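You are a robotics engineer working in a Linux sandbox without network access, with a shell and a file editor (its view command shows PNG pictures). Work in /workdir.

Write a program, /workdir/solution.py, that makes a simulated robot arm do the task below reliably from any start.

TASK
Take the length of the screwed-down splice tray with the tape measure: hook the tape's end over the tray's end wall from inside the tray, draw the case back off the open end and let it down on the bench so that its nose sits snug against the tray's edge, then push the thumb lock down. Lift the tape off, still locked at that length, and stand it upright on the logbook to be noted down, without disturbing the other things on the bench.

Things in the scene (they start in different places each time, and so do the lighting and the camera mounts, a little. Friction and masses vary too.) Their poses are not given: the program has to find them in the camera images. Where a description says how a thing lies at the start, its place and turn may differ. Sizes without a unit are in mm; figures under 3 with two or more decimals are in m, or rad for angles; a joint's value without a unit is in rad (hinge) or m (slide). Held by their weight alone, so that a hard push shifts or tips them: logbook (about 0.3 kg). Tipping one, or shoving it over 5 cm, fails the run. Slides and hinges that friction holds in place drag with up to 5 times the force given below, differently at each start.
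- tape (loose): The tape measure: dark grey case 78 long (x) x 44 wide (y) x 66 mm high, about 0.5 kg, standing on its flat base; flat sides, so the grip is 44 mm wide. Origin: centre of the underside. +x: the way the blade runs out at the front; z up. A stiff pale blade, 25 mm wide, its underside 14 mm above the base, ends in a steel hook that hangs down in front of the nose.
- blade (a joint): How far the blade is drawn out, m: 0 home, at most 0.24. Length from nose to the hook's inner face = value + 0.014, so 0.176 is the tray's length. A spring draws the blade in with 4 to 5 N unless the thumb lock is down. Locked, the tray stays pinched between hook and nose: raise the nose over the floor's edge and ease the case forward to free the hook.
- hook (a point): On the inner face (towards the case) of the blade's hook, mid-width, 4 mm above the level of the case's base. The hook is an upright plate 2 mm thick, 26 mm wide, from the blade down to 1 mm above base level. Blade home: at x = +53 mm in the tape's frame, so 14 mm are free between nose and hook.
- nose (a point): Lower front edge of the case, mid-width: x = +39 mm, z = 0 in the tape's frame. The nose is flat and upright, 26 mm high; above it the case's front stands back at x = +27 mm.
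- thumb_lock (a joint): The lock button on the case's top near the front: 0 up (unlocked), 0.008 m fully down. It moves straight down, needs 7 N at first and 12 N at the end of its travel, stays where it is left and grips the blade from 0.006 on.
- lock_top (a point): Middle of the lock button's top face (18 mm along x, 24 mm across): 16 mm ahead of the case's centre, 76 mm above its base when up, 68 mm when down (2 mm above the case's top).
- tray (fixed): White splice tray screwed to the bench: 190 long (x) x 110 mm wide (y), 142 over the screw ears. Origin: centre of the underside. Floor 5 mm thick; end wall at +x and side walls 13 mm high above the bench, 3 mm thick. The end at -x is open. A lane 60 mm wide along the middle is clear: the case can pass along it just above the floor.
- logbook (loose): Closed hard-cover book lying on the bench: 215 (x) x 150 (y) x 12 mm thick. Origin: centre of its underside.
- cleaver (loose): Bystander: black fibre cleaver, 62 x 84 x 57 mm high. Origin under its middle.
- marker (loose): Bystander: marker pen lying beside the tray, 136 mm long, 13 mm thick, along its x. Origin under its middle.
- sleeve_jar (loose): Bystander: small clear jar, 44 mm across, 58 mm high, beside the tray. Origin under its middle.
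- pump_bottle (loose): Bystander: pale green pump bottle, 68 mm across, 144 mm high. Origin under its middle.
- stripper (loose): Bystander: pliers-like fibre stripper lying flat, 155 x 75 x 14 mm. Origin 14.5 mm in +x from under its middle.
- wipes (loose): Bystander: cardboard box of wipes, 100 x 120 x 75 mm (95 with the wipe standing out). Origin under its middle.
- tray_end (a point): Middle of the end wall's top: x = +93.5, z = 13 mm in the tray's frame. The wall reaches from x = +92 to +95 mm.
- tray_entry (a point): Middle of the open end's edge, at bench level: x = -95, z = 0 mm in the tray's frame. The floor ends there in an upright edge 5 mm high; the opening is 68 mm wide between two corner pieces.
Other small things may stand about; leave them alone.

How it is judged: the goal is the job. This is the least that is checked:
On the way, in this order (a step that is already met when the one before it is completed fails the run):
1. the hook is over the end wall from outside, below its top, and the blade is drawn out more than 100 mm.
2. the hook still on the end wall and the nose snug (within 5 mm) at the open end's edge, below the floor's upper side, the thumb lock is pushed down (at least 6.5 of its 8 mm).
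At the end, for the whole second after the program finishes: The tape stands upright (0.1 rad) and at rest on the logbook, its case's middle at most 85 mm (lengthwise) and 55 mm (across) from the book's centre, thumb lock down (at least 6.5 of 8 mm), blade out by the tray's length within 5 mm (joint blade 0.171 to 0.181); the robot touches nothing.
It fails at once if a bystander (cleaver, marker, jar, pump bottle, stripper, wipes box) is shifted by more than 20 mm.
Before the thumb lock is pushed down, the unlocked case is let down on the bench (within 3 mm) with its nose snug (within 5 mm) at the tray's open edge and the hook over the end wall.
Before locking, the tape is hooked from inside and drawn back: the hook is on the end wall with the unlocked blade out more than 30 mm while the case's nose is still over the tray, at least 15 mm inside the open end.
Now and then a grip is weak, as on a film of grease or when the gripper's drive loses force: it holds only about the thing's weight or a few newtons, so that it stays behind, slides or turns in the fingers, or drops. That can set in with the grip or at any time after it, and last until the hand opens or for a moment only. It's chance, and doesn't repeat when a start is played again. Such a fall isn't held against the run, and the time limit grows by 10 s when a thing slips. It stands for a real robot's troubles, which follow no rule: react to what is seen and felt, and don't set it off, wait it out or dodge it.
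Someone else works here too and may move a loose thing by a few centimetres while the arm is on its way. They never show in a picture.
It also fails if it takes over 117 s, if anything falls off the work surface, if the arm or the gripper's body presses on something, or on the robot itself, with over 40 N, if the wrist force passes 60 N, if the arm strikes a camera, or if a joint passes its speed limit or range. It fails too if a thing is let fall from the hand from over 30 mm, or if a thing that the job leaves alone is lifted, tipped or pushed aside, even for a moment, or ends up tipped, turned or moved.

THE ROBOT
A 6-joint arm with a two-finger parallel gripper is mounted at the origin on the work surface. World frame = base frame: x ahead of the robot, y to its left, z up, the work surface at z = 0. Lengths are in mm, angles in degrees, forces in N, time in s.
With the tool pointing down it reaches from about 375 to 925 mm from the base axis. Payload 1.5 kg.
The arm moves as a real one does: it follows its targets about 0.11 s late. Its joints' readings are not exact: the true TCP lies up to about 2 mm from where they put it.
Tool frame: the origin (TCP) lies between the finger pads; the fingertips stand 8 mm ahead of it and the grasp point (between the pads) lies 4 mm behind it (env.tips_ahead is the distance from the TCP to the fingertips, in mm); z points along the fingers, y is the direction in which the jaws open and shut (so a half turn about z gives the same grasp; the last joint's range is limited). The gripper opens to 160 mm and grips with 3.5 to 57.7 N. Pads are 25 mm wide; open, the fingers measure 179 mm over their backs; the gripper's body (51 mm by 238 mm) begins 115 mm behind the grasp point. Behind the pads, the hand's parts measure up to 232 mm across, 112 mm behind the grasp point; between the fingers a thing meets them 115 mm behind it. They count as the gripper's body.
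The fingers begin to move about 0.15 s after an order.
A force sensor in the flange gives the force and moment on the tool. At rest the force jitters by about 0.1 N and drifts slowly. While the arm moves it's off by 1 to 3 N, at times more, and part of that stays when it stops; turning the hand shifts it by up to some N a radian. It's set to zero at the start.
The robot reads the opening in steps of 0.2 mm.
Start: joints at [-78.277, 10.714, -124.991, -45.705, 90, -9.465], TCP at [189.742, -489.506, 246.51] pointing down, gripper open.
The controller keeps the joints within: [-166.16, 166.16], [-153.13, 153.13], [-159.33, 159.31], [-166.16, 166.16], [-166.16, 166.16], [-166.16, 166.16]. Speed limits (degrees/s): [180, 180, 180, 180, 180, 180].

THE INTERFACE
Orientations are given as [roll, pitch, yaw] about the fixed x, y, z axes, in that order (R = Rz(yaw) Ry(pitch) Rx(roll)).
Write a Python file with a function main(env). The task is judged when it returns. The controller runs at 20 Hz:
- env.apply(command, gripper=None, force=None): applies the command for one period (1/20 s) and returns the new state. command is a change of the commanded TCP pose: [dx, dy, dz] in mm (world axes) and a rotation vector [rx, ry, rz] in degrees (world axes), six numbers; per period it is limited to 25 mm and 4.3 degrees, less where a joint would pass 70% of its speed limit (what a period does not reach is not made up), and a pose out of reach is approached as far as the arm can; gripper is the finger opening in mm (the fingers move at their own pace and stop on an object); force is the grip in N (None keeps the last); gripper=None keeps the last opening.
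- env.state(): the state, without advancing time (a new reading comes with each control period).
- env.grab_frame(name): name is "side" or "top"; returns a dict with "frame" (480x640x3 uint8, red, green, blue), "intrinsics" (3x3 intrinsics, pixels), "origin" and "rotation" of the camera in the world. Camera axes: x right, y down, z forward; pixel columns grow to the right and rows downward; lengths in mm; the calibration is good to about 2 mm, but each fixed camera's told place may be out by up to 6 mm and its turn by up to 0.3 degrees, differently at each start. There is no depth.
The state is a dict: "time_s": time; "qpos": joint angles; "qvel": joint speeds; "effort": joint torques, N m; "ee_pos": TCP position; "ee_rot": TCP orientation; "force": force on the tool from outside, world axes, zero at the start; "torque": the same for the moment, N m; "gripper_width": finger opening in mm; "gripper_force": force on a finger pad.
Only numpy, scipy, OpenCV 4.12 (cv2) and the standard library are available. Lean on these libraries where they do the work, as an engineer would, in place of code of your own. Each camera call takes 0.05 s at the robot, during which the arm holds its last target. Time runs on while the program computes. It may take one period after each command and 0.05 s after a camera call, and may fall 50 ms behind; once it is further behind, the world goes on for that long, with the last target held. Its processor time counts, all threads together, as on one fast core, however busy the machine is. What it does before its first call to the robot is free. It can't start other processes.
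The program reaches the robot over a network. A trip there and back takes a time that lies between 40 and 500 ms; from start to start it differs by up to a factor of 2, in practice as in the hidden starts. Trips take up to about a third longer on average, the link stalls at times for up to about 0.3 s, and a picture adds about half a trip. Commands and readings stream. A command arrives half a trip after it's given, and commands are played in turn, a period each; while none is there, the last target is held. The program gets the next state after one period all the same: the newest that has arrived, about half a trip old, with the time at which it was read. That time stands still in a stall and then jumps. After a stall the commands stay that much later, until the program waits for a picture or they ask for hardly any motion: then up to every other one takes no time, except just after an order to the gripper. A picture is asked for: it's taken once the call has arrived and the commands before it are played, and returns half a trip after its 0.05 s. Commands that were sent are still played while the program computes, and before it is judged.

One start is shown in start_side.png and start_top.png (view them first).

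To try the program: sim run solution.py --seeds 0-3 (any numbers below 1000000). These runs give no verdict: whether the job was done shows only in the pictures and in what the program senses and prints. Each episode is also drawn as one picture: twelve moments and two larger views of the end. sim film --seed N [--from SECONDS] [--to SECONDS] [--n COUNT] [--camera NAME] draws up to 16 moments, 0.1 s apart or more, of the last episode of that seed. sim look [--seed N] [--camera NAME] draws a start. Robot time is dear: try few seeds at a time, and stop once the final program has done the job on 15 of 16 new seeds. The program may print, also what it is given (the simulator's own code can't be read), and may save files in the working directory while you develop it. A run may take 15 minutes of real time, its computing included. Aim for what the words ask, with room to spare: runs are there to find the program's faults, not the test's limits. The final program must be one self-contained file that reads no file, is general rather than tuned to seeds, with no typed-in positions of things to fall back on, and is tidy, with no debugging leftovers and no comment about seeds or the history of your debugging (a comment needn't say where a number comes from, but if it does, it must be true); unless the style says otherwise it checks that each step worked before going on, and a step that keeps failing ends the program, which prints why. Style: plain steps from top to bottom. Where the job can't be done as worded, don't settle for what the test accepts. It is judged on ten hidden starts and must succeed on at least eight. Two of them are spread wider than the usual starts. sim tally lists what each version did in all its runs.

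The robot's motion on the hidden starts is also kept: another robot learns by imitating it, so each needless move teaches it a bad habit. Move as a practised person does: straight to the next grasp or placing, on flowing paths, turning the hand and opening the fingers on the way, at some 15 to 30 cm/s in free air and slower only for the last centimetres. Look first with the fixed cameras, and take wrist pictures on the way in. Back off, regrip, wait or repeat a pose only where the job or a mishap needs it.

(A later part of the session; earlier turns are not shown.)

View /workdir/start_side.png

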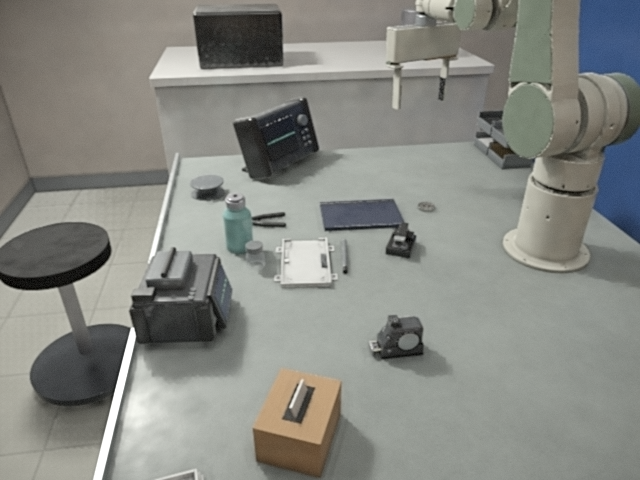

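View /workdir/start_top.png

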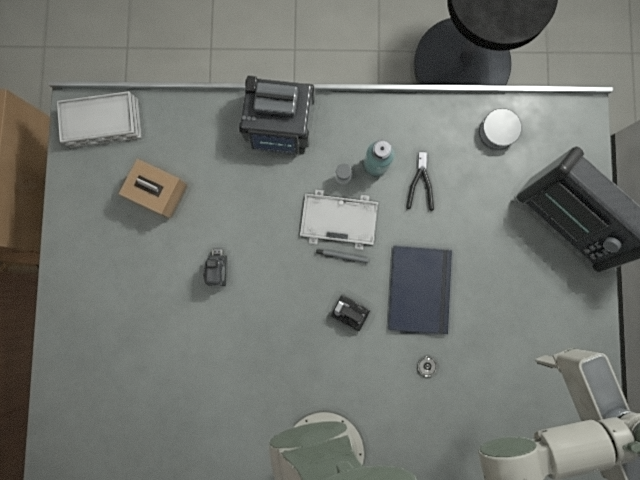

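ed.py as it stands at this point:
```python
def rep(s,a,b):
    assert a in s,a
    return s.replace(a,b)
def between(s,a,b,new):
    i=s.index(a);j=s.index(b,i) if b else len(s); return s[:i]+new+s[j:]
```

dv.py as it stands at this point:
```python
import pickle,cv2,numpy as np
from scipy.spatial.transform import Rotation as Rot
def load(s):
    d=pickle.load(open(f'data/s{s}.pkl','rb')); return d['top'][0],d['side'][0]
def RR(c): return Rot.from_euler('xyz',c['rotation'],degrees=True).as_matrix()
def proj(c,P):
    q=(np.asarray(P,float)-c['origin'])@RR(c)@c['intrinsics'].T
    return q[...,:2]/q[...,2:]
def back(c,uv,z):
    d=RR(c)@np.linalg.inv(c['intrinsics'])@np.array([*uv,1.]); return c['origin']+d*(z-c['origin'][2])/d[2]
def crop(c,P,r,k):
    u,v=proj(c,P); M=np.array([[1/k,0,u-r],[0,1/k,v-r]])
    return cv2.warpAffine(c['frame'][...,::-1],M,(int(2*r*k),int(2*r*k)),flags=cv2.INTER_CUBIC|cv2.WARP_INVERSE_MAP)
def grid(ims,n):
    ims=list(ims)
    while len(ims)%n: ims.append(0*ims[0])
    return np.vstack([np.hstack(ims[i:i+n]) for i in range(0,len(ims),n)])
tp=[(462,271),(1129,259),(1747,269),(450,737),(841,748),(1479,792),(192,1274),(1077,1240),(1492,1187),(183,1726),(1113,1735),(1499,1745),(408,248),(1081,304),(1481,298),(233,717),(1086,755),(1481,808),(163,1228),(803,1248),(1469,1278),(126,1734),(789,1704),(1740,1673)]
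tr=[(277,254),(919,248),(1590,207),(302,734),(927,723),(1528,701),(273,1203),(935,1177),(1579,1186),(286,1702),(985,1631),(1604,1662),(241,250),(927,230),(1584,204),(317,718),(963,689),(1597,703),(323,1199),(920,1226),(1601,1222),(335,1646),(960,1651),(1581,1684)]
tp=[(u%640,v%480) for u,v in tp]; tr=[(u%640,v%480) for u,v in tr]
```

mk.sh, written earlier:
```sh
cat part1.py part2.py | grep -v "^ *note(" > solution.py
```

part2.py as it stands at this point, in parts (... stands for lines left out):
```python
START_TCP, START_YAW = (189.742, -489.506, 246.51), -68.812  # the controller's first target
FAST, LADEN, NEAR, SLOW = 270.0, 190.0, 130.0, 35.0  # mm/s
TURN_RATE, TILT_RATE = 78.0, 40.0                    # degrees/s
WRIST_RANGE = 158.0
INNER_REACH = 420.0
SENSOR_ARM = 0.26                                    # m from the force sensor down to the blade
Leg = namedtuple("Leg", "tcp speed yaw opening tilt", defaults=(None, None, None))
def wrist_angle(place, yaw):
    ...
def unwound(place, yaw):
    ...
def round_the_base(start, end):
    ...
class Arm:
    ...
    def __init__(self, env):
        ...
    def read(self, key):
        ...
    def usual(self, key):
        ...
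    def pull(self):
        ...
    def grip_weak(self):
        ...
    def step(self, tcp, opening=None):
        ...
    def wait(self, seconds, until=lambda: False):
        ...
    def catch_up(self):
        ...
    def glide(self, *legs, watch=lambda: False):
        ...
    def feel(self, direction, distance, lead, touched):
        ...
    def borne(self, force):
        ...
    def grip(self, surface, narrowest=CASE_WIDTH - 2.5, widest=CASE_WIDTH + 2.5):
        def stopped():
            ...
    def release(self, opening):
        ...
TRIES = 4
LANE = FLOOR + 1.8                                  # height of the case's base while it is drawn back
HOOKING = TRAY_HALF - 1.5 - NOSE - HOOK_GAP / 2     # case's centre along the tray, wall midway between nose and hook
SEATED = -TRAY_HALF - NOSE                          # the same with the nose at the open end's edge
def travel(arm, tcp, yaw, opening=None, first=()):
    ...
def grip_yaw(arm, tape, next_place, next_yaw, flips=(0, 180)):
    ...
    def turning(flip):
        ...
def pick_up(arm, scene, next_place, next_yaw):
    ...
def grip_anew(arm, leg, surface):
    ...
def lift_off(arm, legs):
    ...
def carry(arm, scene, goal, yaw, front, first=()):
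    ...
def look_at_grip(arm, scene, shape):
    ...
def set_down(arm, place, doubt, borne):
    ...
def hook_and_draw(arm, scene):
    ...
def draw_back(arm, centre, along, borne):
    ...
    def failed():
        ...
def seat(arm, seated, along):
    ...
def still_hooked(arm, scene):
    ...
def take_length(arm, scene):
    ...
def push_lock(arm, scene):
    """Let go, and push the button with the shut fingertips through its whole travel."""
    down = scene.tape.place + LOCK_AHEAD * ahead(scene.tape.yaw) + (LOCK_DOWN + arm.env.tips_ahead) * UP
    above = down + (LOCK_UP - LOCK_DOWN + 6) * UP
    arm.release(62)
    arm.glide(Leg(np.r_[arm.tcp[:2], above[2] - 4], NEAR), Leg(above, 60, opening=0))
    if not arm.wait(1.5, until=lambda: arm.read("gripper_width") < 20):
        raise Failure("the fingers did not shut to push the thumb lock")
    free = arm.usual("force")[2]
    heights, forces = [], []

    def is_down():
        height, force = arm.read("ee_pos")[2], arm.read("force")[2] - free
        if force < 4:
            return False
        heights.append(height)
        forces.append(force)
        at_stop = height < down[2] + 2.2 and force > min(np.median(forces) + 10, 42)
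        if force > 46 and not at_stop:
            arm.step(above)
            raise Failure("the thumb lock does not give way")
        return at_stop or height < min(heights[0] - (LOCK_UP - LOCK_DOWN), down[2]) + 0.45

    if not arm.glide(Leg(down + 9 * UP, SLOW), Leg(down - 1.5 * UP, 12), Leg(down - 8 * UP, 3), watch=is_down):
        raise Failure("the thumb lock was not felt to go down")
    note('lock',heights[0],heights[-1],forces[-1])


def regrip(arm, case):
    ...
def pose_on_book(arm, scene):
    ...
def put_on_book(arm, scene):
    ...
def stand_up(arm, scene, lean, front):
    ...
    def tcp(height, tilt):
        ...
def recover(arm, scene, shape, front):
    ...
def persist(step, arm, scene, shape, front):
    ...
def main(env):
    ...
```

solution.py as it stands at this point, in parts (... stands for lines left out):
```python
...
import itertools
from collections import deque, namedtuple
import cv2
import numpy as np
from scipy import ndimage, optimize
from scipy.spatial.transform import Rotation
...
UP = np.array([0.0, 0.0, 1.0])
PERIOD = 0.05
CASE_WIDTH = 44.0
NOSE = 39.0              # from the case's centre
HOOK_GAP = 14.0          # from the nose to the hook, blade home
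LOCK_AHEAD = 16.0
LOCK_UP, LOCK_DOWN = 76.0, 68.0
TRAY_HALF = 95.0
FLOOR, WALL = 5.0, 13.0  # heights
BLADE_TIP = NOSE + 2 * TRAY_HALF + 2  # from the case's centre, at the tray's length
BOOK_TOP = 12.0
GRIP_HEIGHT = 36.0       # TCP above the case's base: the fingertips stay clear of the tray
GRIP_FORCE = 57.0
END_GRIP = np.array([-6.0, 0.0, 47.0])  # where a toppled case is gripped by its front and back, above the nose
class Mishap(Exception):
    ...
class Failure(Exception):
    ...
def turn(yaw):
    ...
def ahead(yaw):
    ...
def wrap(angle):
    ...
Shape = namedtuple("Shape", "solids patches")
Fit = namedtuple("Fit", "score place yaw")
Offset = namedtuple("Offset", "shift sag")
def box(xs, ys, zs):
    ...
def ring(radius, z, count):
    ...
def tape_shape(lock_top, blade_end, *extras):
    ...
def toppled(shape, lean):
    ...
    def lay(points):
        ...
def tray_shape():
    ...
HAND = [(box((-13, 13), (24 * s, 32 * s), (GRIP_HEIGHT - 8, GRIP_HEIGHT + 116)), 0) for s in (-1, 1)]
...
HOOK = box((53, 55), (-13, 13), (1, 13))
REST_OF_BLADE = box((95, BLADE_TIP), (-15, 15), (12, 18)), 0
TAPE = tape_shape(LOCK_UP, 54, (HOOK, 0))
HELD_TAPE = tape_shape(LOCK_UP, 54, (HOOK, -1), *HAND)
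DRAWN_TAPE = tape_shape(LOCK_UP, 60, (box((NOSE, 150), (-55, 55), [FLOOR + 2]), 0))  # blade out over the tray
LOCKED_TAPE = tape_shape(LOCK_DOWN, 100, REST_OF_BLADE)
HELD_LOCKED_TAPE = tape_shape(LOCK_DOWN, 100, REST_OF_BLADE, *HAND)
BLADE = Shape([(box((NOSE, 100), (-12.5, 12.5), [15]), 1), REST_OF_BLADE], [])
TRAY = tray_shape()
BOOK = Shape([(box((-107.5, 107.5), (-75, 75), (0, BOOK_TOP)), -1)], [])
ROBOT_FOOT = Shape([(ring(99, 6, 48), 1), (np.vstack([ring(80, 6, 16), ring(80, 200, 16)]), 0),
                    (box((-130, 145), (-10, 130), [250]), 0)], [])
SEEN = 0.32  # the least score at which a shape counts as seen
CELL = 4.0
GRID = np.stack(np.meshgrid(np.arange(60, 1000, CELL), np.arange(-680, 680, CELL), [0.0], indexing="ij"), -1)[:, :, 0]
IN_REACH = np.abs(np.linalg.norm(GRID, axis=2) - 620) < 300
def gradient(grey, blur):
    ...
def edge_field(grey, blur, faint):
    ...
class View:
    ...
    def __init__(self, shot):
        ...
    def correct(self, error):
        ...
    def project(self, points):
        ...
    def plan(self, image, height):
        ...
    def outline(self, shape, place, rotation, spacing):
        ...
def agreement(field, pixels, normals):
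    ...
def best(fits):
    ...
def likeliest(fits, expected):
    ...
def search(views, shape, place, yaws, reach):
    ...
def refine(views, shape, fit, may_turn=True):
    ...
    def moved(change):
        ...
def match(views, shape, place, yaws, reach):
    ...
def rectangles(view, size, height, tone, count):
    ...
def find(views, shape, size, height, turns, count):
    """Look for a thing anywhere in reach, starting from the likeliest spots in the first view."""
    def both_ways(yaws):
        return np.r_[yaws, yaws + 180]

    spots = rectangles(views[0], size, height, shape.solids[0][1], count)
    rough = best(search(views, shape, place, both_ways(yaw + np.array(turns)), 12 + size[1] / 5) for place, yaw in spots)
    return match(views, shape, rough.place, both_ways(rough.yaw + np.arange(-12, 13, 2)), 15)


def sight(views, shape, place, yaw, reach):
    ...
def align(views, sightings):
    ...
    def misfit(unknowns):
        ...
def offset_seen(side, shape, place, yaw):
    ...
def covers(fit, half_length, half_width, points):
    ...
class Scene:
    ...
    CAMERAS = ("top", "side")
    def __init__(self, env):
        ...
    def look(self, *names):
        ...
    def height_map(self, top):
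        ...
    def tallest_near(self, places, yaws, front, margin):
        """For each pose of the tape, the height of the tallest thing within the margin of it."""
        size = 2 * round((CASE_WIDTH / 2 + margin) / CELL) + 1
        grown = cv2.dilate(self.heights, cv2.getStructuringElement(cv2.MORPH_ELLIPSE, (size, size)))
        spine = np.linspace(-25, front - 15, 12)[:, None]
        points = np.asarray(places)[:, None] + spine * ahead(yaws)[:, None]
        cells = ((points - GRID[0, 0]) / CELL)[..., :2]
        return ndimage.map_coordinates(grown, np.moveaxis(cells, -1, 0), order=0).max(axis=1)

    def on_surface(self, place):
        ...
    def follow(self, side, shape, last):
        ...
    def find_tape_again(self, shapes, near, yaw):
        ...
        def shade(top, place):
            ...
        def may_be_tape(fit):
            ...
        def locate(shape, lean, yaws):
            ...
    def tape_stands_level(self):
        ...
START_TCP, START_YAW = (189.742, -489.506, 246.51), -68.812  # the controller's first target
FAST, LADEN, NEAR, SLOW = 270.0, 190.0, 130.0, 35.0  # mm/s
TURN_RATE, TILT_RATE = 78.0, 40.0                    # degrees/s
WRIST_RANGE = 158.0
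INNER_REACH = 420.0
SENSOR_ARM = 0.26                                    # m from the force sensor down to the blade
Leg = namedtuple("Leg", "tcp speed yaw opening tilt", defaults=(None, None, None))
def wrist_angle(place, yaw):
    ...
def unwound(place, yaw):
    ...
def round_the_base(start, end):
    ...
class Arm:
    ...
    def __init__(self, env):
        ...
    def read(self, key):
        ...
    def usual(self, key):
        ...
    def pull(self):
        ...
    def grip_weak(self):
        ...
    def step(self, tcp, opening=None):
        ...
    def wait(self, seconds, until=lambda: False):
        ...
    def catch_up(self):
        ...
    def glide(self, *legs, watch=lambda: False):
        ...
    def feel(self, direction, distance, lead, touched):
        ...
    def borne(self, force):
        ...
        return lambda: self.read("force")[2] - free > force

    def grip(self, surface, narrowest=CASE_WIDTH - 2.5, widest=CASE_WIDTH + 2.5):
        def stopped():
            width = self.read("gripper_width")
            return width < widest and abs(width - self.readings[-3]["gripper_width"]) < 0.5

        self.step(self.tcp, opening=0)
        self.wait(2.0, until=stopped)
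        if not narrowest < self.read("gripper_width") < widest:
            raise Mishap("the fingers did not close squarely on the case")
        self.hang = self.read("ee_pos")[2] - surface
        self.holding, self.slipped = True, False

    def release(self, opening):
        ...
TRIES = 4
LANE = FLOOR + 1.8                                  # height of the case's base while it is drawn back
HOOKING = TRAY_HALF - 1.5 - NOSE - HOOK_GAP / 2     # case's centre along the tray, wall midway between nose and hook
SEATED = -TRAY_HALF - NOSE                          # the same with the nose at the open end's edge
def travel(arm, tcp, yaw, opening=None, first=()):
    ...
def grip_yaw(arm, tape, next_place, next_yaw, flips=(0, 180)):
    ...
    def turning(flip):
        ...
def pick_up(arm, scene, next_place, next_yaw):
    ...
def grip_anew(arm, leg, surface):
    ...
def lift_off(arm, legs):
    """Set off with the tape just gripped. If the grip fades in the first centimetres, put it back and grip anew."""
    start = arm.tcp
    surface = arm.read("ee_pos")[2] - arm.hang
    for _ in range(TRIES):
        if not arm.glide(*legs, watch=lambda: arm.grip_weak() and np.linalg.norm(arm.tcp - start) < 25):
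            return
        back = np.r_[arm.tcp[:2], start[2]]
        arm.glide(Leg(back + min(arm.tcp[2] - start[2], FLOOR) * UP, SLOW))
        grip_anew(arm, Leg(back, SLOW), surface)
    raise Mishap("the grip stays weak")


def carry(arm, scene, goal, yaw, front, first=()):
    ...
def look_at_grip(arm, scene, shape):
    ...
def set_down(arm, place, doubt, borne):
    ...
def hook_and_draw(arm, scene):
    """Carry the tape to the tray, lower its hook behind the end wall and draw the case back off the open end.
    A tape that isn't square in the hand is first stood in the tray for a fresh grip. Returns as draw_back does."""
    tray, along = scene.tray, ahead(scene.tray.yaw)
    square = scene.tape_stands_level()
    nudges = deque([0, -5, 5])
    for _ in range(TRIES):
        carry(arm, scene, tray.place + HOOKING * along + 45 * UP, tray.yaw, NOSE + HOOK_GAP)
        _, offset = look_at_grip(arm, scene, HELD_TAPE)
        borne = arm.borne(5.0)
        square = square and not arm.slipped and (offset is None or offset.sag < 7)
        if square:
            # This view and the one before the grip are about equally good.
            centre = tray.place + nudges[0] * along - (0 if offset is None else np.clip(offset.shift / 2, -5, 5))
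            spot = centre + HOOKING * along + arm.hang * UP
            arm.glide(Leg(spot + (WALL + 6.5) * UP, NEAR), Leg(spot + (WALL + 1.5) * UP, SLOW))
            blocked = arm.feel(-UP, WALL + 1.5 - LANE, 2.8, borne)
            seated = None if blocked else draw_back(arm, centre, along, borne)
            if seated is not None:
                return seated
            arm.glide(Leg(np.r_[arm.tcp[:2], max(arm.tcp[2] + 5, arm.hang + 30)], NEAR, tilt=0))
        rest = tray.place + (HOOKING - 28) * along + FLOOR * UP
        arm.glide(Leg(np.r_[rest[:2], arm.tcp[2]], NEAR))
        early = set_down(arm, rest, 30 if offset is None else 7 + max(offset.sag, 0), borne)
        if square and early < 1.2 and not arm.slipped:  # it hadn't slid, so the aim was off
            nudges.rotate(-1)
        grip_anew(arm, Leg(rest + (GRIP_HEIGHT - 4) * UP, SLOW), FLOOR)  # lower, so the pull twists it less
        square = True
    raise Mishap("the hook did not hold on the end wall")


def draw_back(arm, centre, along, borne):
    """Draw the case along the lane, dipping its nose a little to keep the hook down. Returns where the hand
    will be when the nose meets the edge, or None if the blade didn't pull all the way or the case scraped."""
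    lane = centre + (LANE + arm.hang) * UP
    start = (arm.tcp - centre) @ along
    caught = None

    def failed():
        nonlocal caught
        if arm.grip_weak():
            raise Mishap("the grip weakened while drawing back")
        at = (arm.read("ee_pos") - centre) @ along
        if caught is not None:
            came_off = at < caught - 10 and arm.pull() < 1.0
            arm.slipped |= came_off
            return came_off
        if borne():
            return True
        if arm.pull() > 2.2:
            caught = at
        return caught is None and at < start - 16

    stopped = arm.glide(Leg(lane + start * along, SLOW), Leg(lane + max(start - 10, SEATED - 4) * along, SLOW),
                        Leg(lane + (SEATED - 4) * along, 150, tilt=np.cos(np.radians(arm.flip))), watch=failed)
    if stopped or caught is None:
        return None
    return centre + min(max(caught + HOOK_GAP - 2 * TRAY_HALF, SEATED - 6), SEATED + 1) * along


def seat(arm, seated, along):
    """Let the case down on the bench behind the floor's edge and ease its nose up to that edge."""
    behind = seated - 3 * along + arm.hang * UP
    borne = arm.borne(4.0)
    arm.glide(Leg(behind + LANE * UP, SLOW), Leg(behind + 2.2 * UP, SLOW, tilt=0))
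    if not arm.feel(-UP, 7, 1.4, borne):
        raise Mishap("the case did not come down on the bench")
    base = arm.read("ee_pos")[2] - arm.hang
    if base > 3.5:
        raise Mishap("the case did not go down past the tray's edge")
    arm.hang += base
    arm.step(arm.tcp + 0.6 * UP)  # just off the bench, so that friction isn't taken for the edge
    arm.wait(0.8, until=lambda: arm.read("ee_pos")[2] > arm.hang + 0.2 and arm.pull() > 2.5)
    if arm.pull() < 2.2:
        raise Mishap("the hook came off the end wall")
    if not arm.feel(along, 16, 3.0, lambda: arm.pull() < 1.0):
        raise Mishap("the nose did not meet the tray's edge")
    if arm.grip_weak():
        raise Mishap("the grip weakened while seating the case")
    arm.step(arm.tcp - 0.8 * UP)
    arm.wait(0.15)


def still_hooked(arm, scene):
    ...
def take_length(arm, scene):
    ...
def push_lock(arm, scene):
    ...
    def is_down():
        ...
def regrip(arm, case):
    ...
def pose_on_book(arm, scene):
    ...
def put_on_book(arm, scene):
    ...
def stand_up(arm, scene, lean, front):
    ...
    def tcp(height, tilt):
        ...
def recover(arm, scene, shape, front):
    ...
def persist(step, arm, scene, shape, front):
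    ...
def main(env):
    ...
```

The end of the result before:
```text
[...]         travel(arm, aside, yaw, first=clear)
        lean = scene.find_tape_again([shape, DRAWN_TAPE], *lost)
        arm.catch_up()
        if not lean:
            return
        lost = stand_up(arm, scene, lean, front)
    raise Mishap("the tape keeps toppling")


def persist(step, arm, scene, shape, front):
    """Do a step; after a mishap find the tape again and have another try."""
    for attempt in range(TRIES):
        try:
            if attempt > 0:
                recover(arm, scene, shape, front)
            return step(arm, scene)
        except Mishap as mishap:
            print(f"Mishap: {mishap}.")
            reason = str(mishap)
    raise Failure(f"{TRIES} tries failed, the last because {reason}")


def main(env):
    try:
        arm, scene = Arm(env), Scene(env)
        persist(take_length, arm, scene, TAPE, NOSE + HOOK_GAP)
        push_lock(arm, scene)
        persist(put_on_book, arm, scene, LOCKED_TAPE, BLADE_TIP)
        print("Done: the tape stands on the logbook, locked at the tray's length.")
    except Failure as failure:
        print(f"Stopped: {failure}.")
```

```bash
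cd /workdir; python3 - <<'E'
from ed import *
s=open('part1.py').read()
s=rep(s,"    rough = best(search(views, shape, place, both_ways(yaw + np.array(turns)), 12 + size[1] / 5) for","    reach = 12 + size[1] / 5\n    rough = best(search(views, shape, place, both_ways(yaw + np.array(turns)), reach) for")
s=rep(s,'the tallest thing within the margin of it."""','the tallest thing within the margin of it.\n        The tape reaches `front` ahead of its case\'s centre."""')
open('part1.py','w').write(s)
s=open('part2.py').read()
s=rep(s,"        self.step(self.tcp, opening=0)\n","        self.step(self.tcp, opening=28)  # wider than the button, so a slipping tape isn't caught by it\n")
s=rep(s,"lambda: arm.pull() < 1.0)","lambda: arm.pull() < -1.5)")
s=rep(s,"arm.step(arm.tcp - 0.8 * UP)","arm.step(arm.tcp - 0.5 * along - 0.8 * UP)")
s=rep(s,"SEATED - 6), SEATED + 1)","SEATED - 5), SEATED + 2)")
s=rep(s,"        back = np.r_[arm.tcp[:2], start[2]]\n",'        print("The grip is weak: gripping anew.")\n        back = np.r_[arm.tcp[:2], start[2]]\n')
s=rep(s,"        rest = tray.place +",'        print("The hook did not hold" if square else "The tape is askew in the hand", end=": gripping anew.\\n")\n        rest = tray.place +')
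s=rep(s,"    note('lock'",'    print(f"Thumb lock pushed down {heights[0] - heights[-1]:.1f} mm.")\n'+"    note('lock'")
s=rep(s,"    arm.wait(0.15)\n","    arm.wait(0.15)\n    print(\"Hook on the end wall, case on the bench, nose at the tray's edge.\")\n")
open('part2.py','w').write(s)
E
bash mk.sh; time sim run solution.py --seeds 200-207 | tee f1.txt | grep -v printed: | sed 's/peaks (.*limit)//'
```

```text
seed 200: ran (34.64 s, 0.87 s of it while the program computed)
  : {'wrist_N': 28.26, 'joint_speed': 0.52}
    Hook on the end wall, case on the bench, nose at the tray's edge.
    Thumb lock pushed down 7.7 mm.
    Done: the tape stands on the logbook, locked at the tray's length.
seed 201: ran (33.64 s, 0.85 s of it while the program computed)
  : {'wrist_N': 33.52, 'joint_speed': 0.21}
    Hook on the end wall, case on the bench, nose at the tray's edge.
    Thumb lock pushed down 7.2 mm.
    Done: the tape stands on the logbook, locked at the tray's length.
seed 202: ran (30.88 s, 0.87 s of it while the program computed)
  : {'wrist_N': 31.15, 'joint_speed': 0.23}
    Hook on the end wall, case on the bench, nose at the tray's edge.
    Thumb lock pushed down 7.8 mm.
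    Done: the tape stands on the logbook, locked at the tray's length.
seed 203: ran (31.09 s, 0.86 s of it while the program computed)
  : {'wrist_N': 27.27, 'joint_speed': 0.26}; upsets: ['tape was moved 23 mm at 5.1 s']
    Hook on the end wall, case on the bench, nose at the tray's edge.
    Thumb lock pushed down 7.7 mm.
    Done: the tape stands on the logbook, locked at the tray's length.
seed 204: ran (33.39 s, 0.79 s of it while the program computed)
  : {'wrist_N': 32.45, 'joint_speed': 0.45}
    Hook on the end wall, case on the bench, nose at the tray's edge.
    Thumb lock pushed down 8.8 mm.
    Done: the tape stands on the logbook, locked at the tray's length.
seed 205: ran (34.38 s, 0.95 s of it while the program computed)
  : {'wrist_N': 26.27, 'joint_speed': 0.53}; upsets: ['tape was moved 21 mm at 5.1 s']
    Hook on the end wall, case on the bench, nose at the tray's edge.
    Thumb lock pushed down 7.7 mm.
    Done: the tape stands on the logbook, locked at the tray's length.
seed 206: ran (28.37 s, 0.84 s of it while the program computed)
  : {'wrist_N': 26.42, 'joint_speed': 0.37}; upsets: ['tape was moved 22 mm at 2.7 s']
    Hook on the end wall, case on the bench, nose at the tray's edge.
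    Thumb lock pushed down 8.0 mm.
    Done: the tape stands on the logbook, locked at the tray's length.
seed 207: ran (33.32 s, 1.04 s of it while the program computed)
  : {'wrist_N': 26.19, 'joint_speed': 0.2}; upsets: ['tape was moved 16 mm at 3.0 s']
    Hook on the end wall, case on the bench, nose at the tray's edge.
    Thumb lock pushed down 7.8 mm.
    Done: the tape stands on the logbook, locked at the tray's length.
seed 200 drawn, picture: /workdir/pics/film_118_200.png
seed 201 drawn, picture: /workdir/pics/film_118_201.png
seed 202 drawn, picture: /workdir/pics/film_118_202.png
seed 203 drawn, picture: /workdir/pics/film_118_203.png
seed 204 drawn, picture: /workdir/pics/film_118_204.png
seed 205 drawn, picture: /workdir/pics/film_118_205.png
seed 206 drawn, picture: /workdir/pics/film_118_206.png
seed 207 drawn, picture: /workdir/pics/film_118_207.png
8 run

real	1m30.580s
user	0m0.027s
sys	0m0.026s
```

```bash
cd /workdir; sim run solution.py --seeds 208-215 | tee f2.txt | grep -v printed: | sed 's/peaks (.*limit)//'; cat > ends.py <<'E'
from dv import *
import re,sys
fs=re.findall(r'picture: (\S+)',open(sys.argv[1]).read())
cv2.imwrite(sys.argv[2],grid([cv2.resize(cv2.imread(f)[675:],None,fx=.83,fy=.83,interpolation=cv2.INTER_AREA) for f in fs],2))
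E
python3 ends.py f1.txt pics/a.png; python3 ends.py f2.txt pics/b.png
```

View /workdir/pics/a.png

View /workdir/pics/b.png

```text
seed 208: ran (48.61 s, 2.03 s of it while the program computed)
  : {'wrist_N': 29.73, 'joint_speed': 0.32}
    The grip is weak: gripping anew.
    Mishap: the hook came off the end wall.
    Hook on the end wall, case on the bench, nose at the tray's edge.
    Thumb lock pushed down 7.7 mm.
    Done: the tape stands on the logbook, locked at the tray's length.
seed 209: ran (31.12 s, 0.76 s of it while the program computed)
  : {'wrist_N': 22.27, 'joint_speed': 0.37}
    Hook on the end wall, case on the bench, nose at the tray's edge.
    Thumb lock pushed down 7.8 mm.
    Done: the tape stands on the logbook, locked at the tray's length.
seed 210: ran (30.36 s, 0.74 s of it while the program computed)
  : {'wrist_N': 28.66, 'joint_speed': 0.22}; upsets: ['tape was moved 23 mm at 2.8 s']
    Hook on the end wall, case on the bench, nose at the tray's edge.
    Thumb lock pushed down 7.8 mm.
    Done: the tape stands on the logbook, locked at the tray's length.
seed 211: ran (32.04 s, 0.75 s of it while the program computed)
  : {'wrist_N': 21.13, 'joint_speed': 0.37}; upsets: ['tape was moved 22 mm at 5.0 s']
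    Hook on the end wall, case on the bench, nose at the tray's edge.
    Thumb lock pushed down 7.7 mm.
    Done: the tape stands on the logbook, locked at the tray's length.
seed 212: ran (30.01 s, 0.9 s of it while the program computed)
  : {'wrist_N': 23.97, 'joint_speed': 0.41}
    Hook on the end wall, case on the bench, nose at the tray's edge.
    Thumb lock pushed down 8.0 mm.
    Done: the tape stands on the logbook, locked at the tray's length.
seed 213: ran (72.79 s, 1.95 s of it while the program computed)
  : {'wrist_N': 25.04, 'joint_speed': 0.48}
    The hook did not hold: gripping anew.
    The tape is askew in the hand: gripping anew.
    The tape is askew in the hand: gripping anew.
    The tape is askew in the hand: gripping anew.
    Mishap: the hook did not hold on the end wall.
    Hook on the end wall, case on the bench, nose at the tray's edge.
    Thumb lock pushed down 7.9 mm.
    Done: the tape stands on the logbook, locked at the tray's length.
seed 214: ran (34.96 s, 0.89 s of it while the program computed)
  : {'wrist_N': 33.71, 'joint_speed': 0.19}; upsets: ['tape was moved 24 mm at 3.2 s']
    Hook on the end wall, case on the bench, nose at the tray's edge.
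    Thumb lock pushed down 7.9 mm.
    Done: the tape stands on the logbook, locked at the tray's length.
seed 215: ran (34.18 s, 0.68 s of it while the program computed)
  : {'wrist_N': 24.99, 'joint_speed': 0.33}; upsets: ['tape was moved 25 mm at 4.6 s']
    Hook on the end wall, case on the bench, nose at the tray's edge.
    Thumb lock pushed down 7.7 mm.
    Done: the tape stands on the logbook, locked at the tray's length.
seed 208 drawn, picture: /workdir/pics/film_126_208.png
seed 209 drawn, picture: /workdir/pics/film_126_209.png
seed 210 drawn, picture: /workdir/pics/film_126_210.png
seed 211 drawn, picture: /workdir/pics/film_126_211.png
seed 212 drawn, picture: /workdir/pics/film_126_212.png
seed 213 drawn, picture: /workdir/pics/film_126_213.png
seed 214 drawn, picture: /workdir/pics/film_126_214.png
seed 215 drawn, picture: /workdir/pics/film_126_215.png
8 run
```

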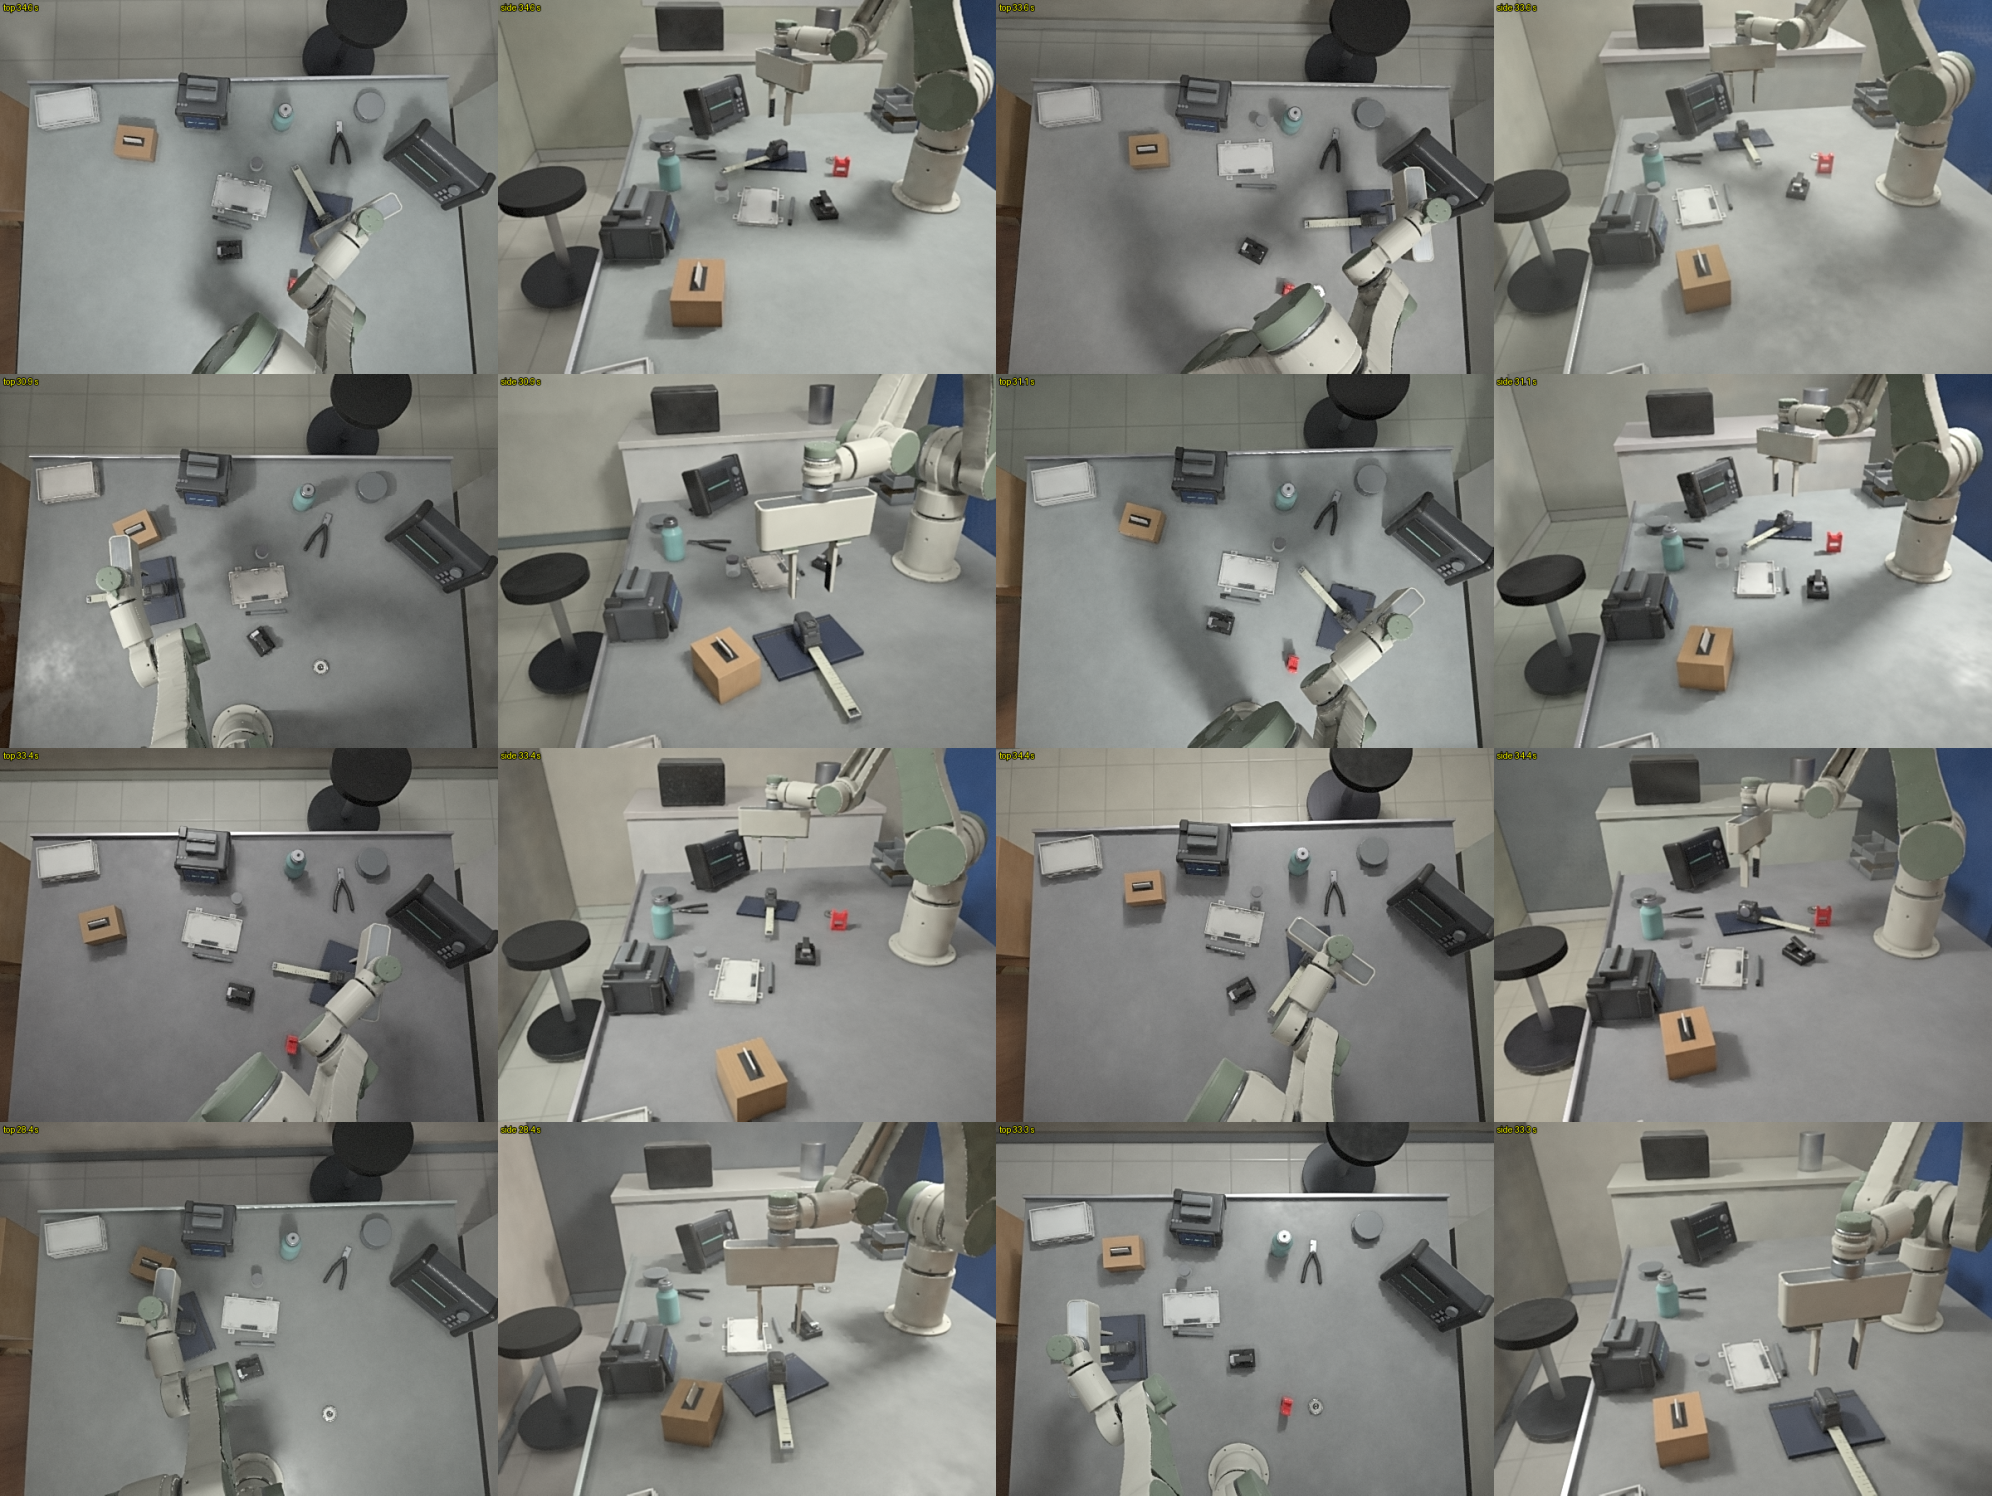

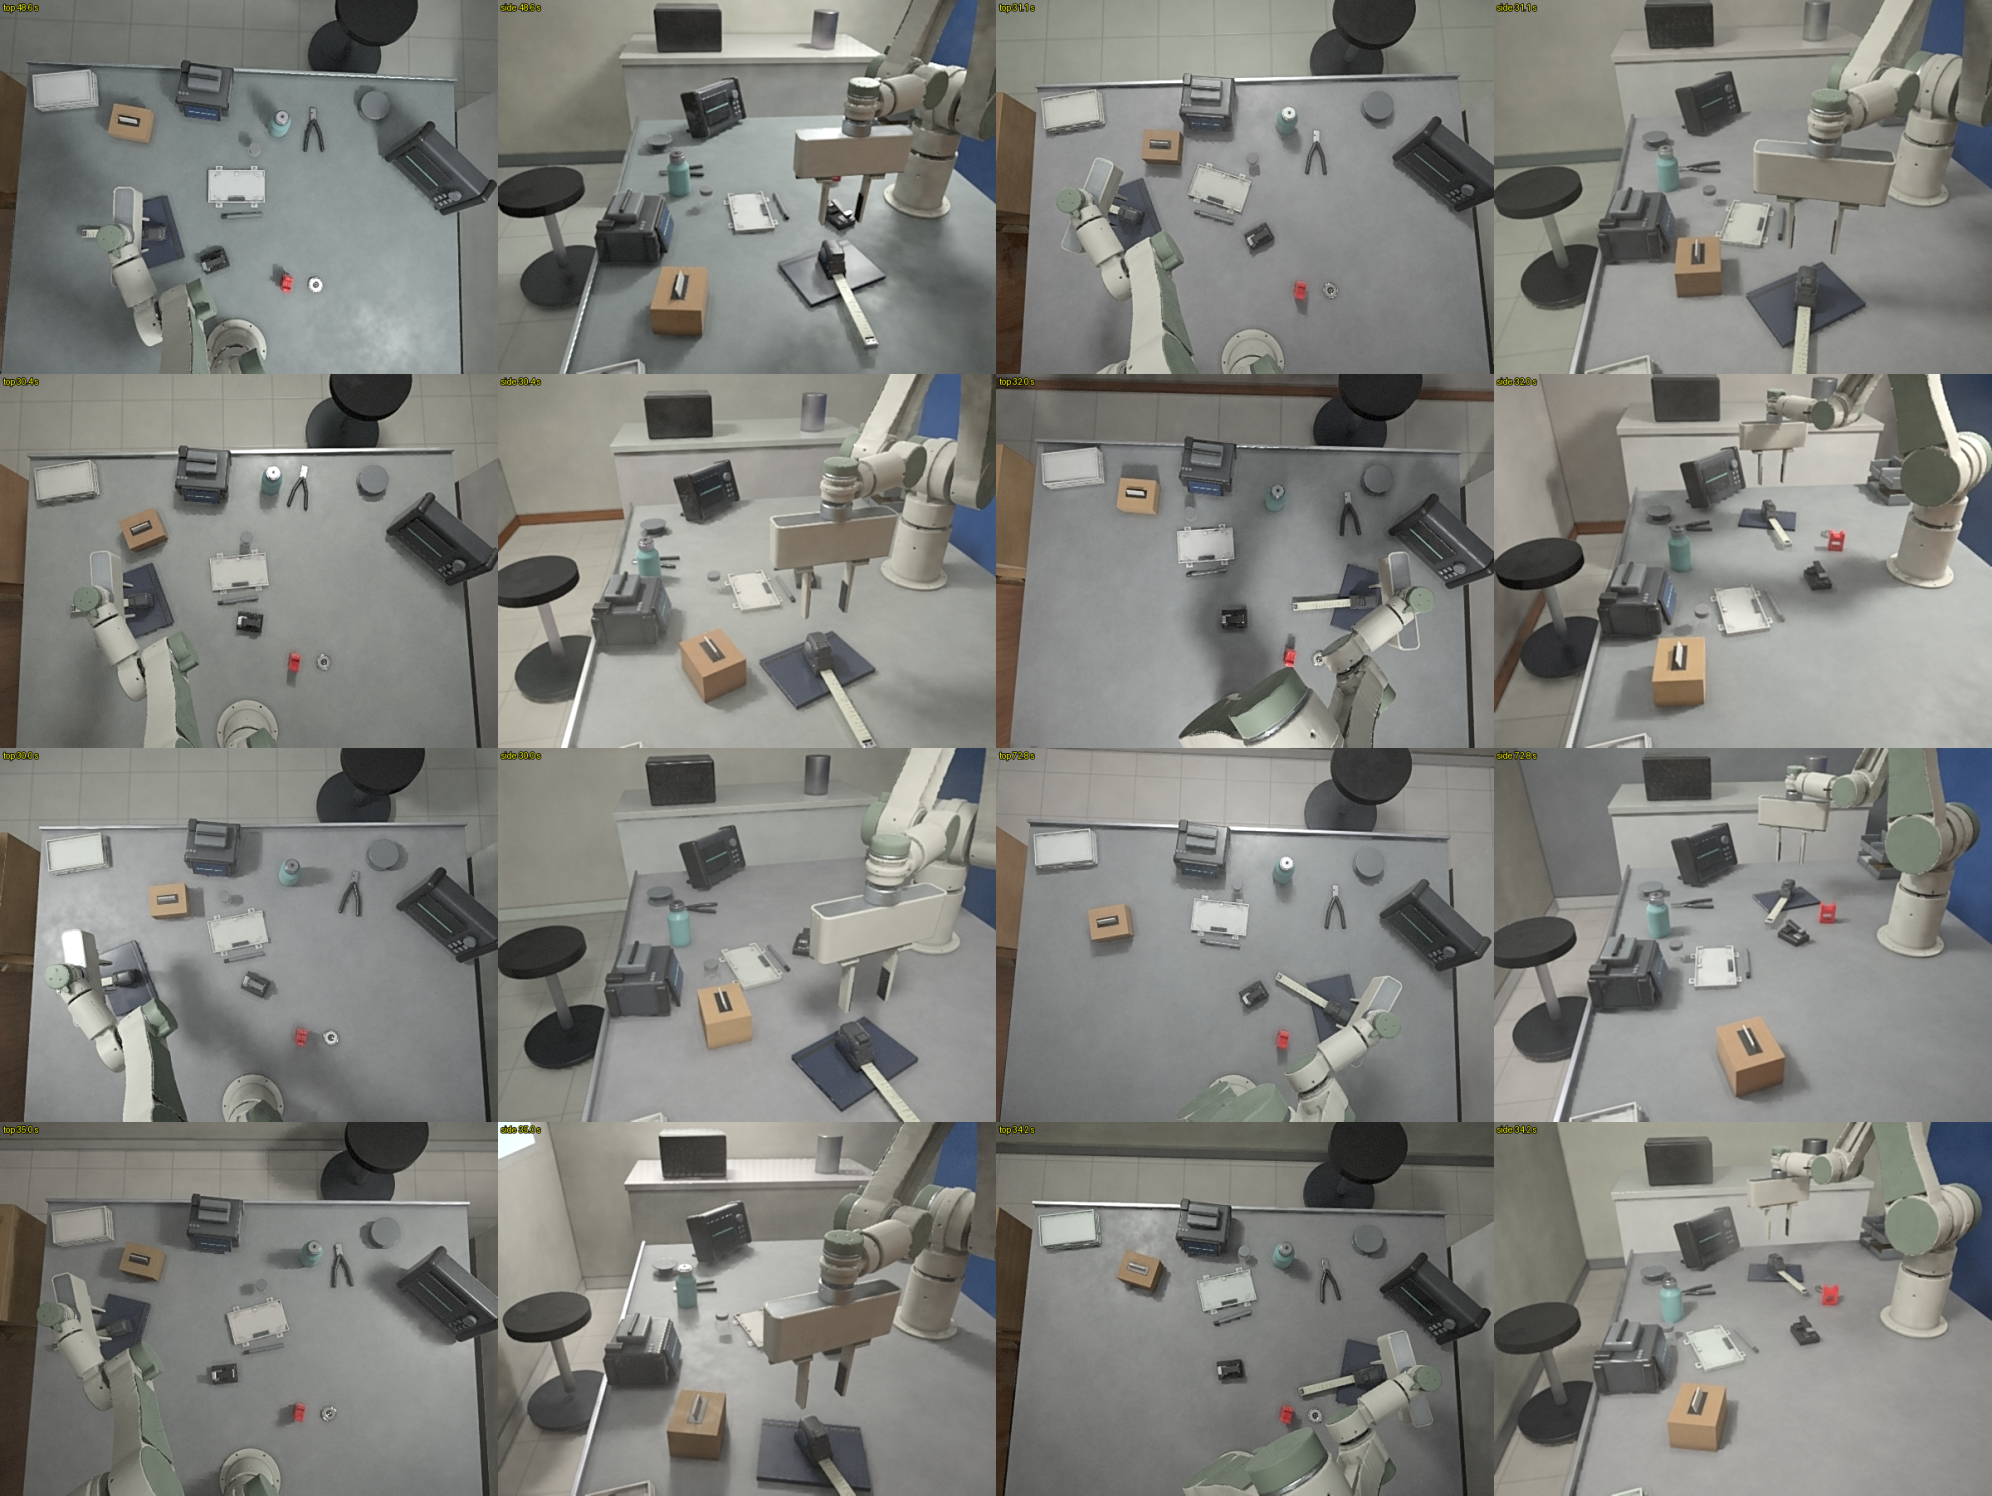

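```bash
cd /workdir; grep -n -i -E "seed|note\(|pickle|open\(|debug" solution.py; python3 -m pyflakes solution.py; wc -l solution.py; sim tally | tail -5
```

```text
938 solution.py
version 11, dev.py: 8 runs, on seeds 101,105-111; peak wrist force 33 N, highest fall 0 mm, largest shift of a thing to be left alone 29 mm
version 12, dev.py: 4 runs, on seeds 112-115; peak wrist force 28 N, highest fall 0 mm, largest shift of a thing to be left alone 0 mm
version 13, dev.py: 1 runs, on seeds 112; peak wrist force 33 N, highest fall 1 mm, largest shift of a thing to be left alone 0 mm
version 14, dev.py: 1 runs, on seeds 112; peak wrist force 22 N, highest fall 0 mm, largest shift of a thing to be left alone 0 mm
version 15, solution.py as it stands: 16 runs, on seeds 200-215; peak wrist force 34 N, highest fall 1 mm, largest shift of a thing to be left alone 0 mm
```

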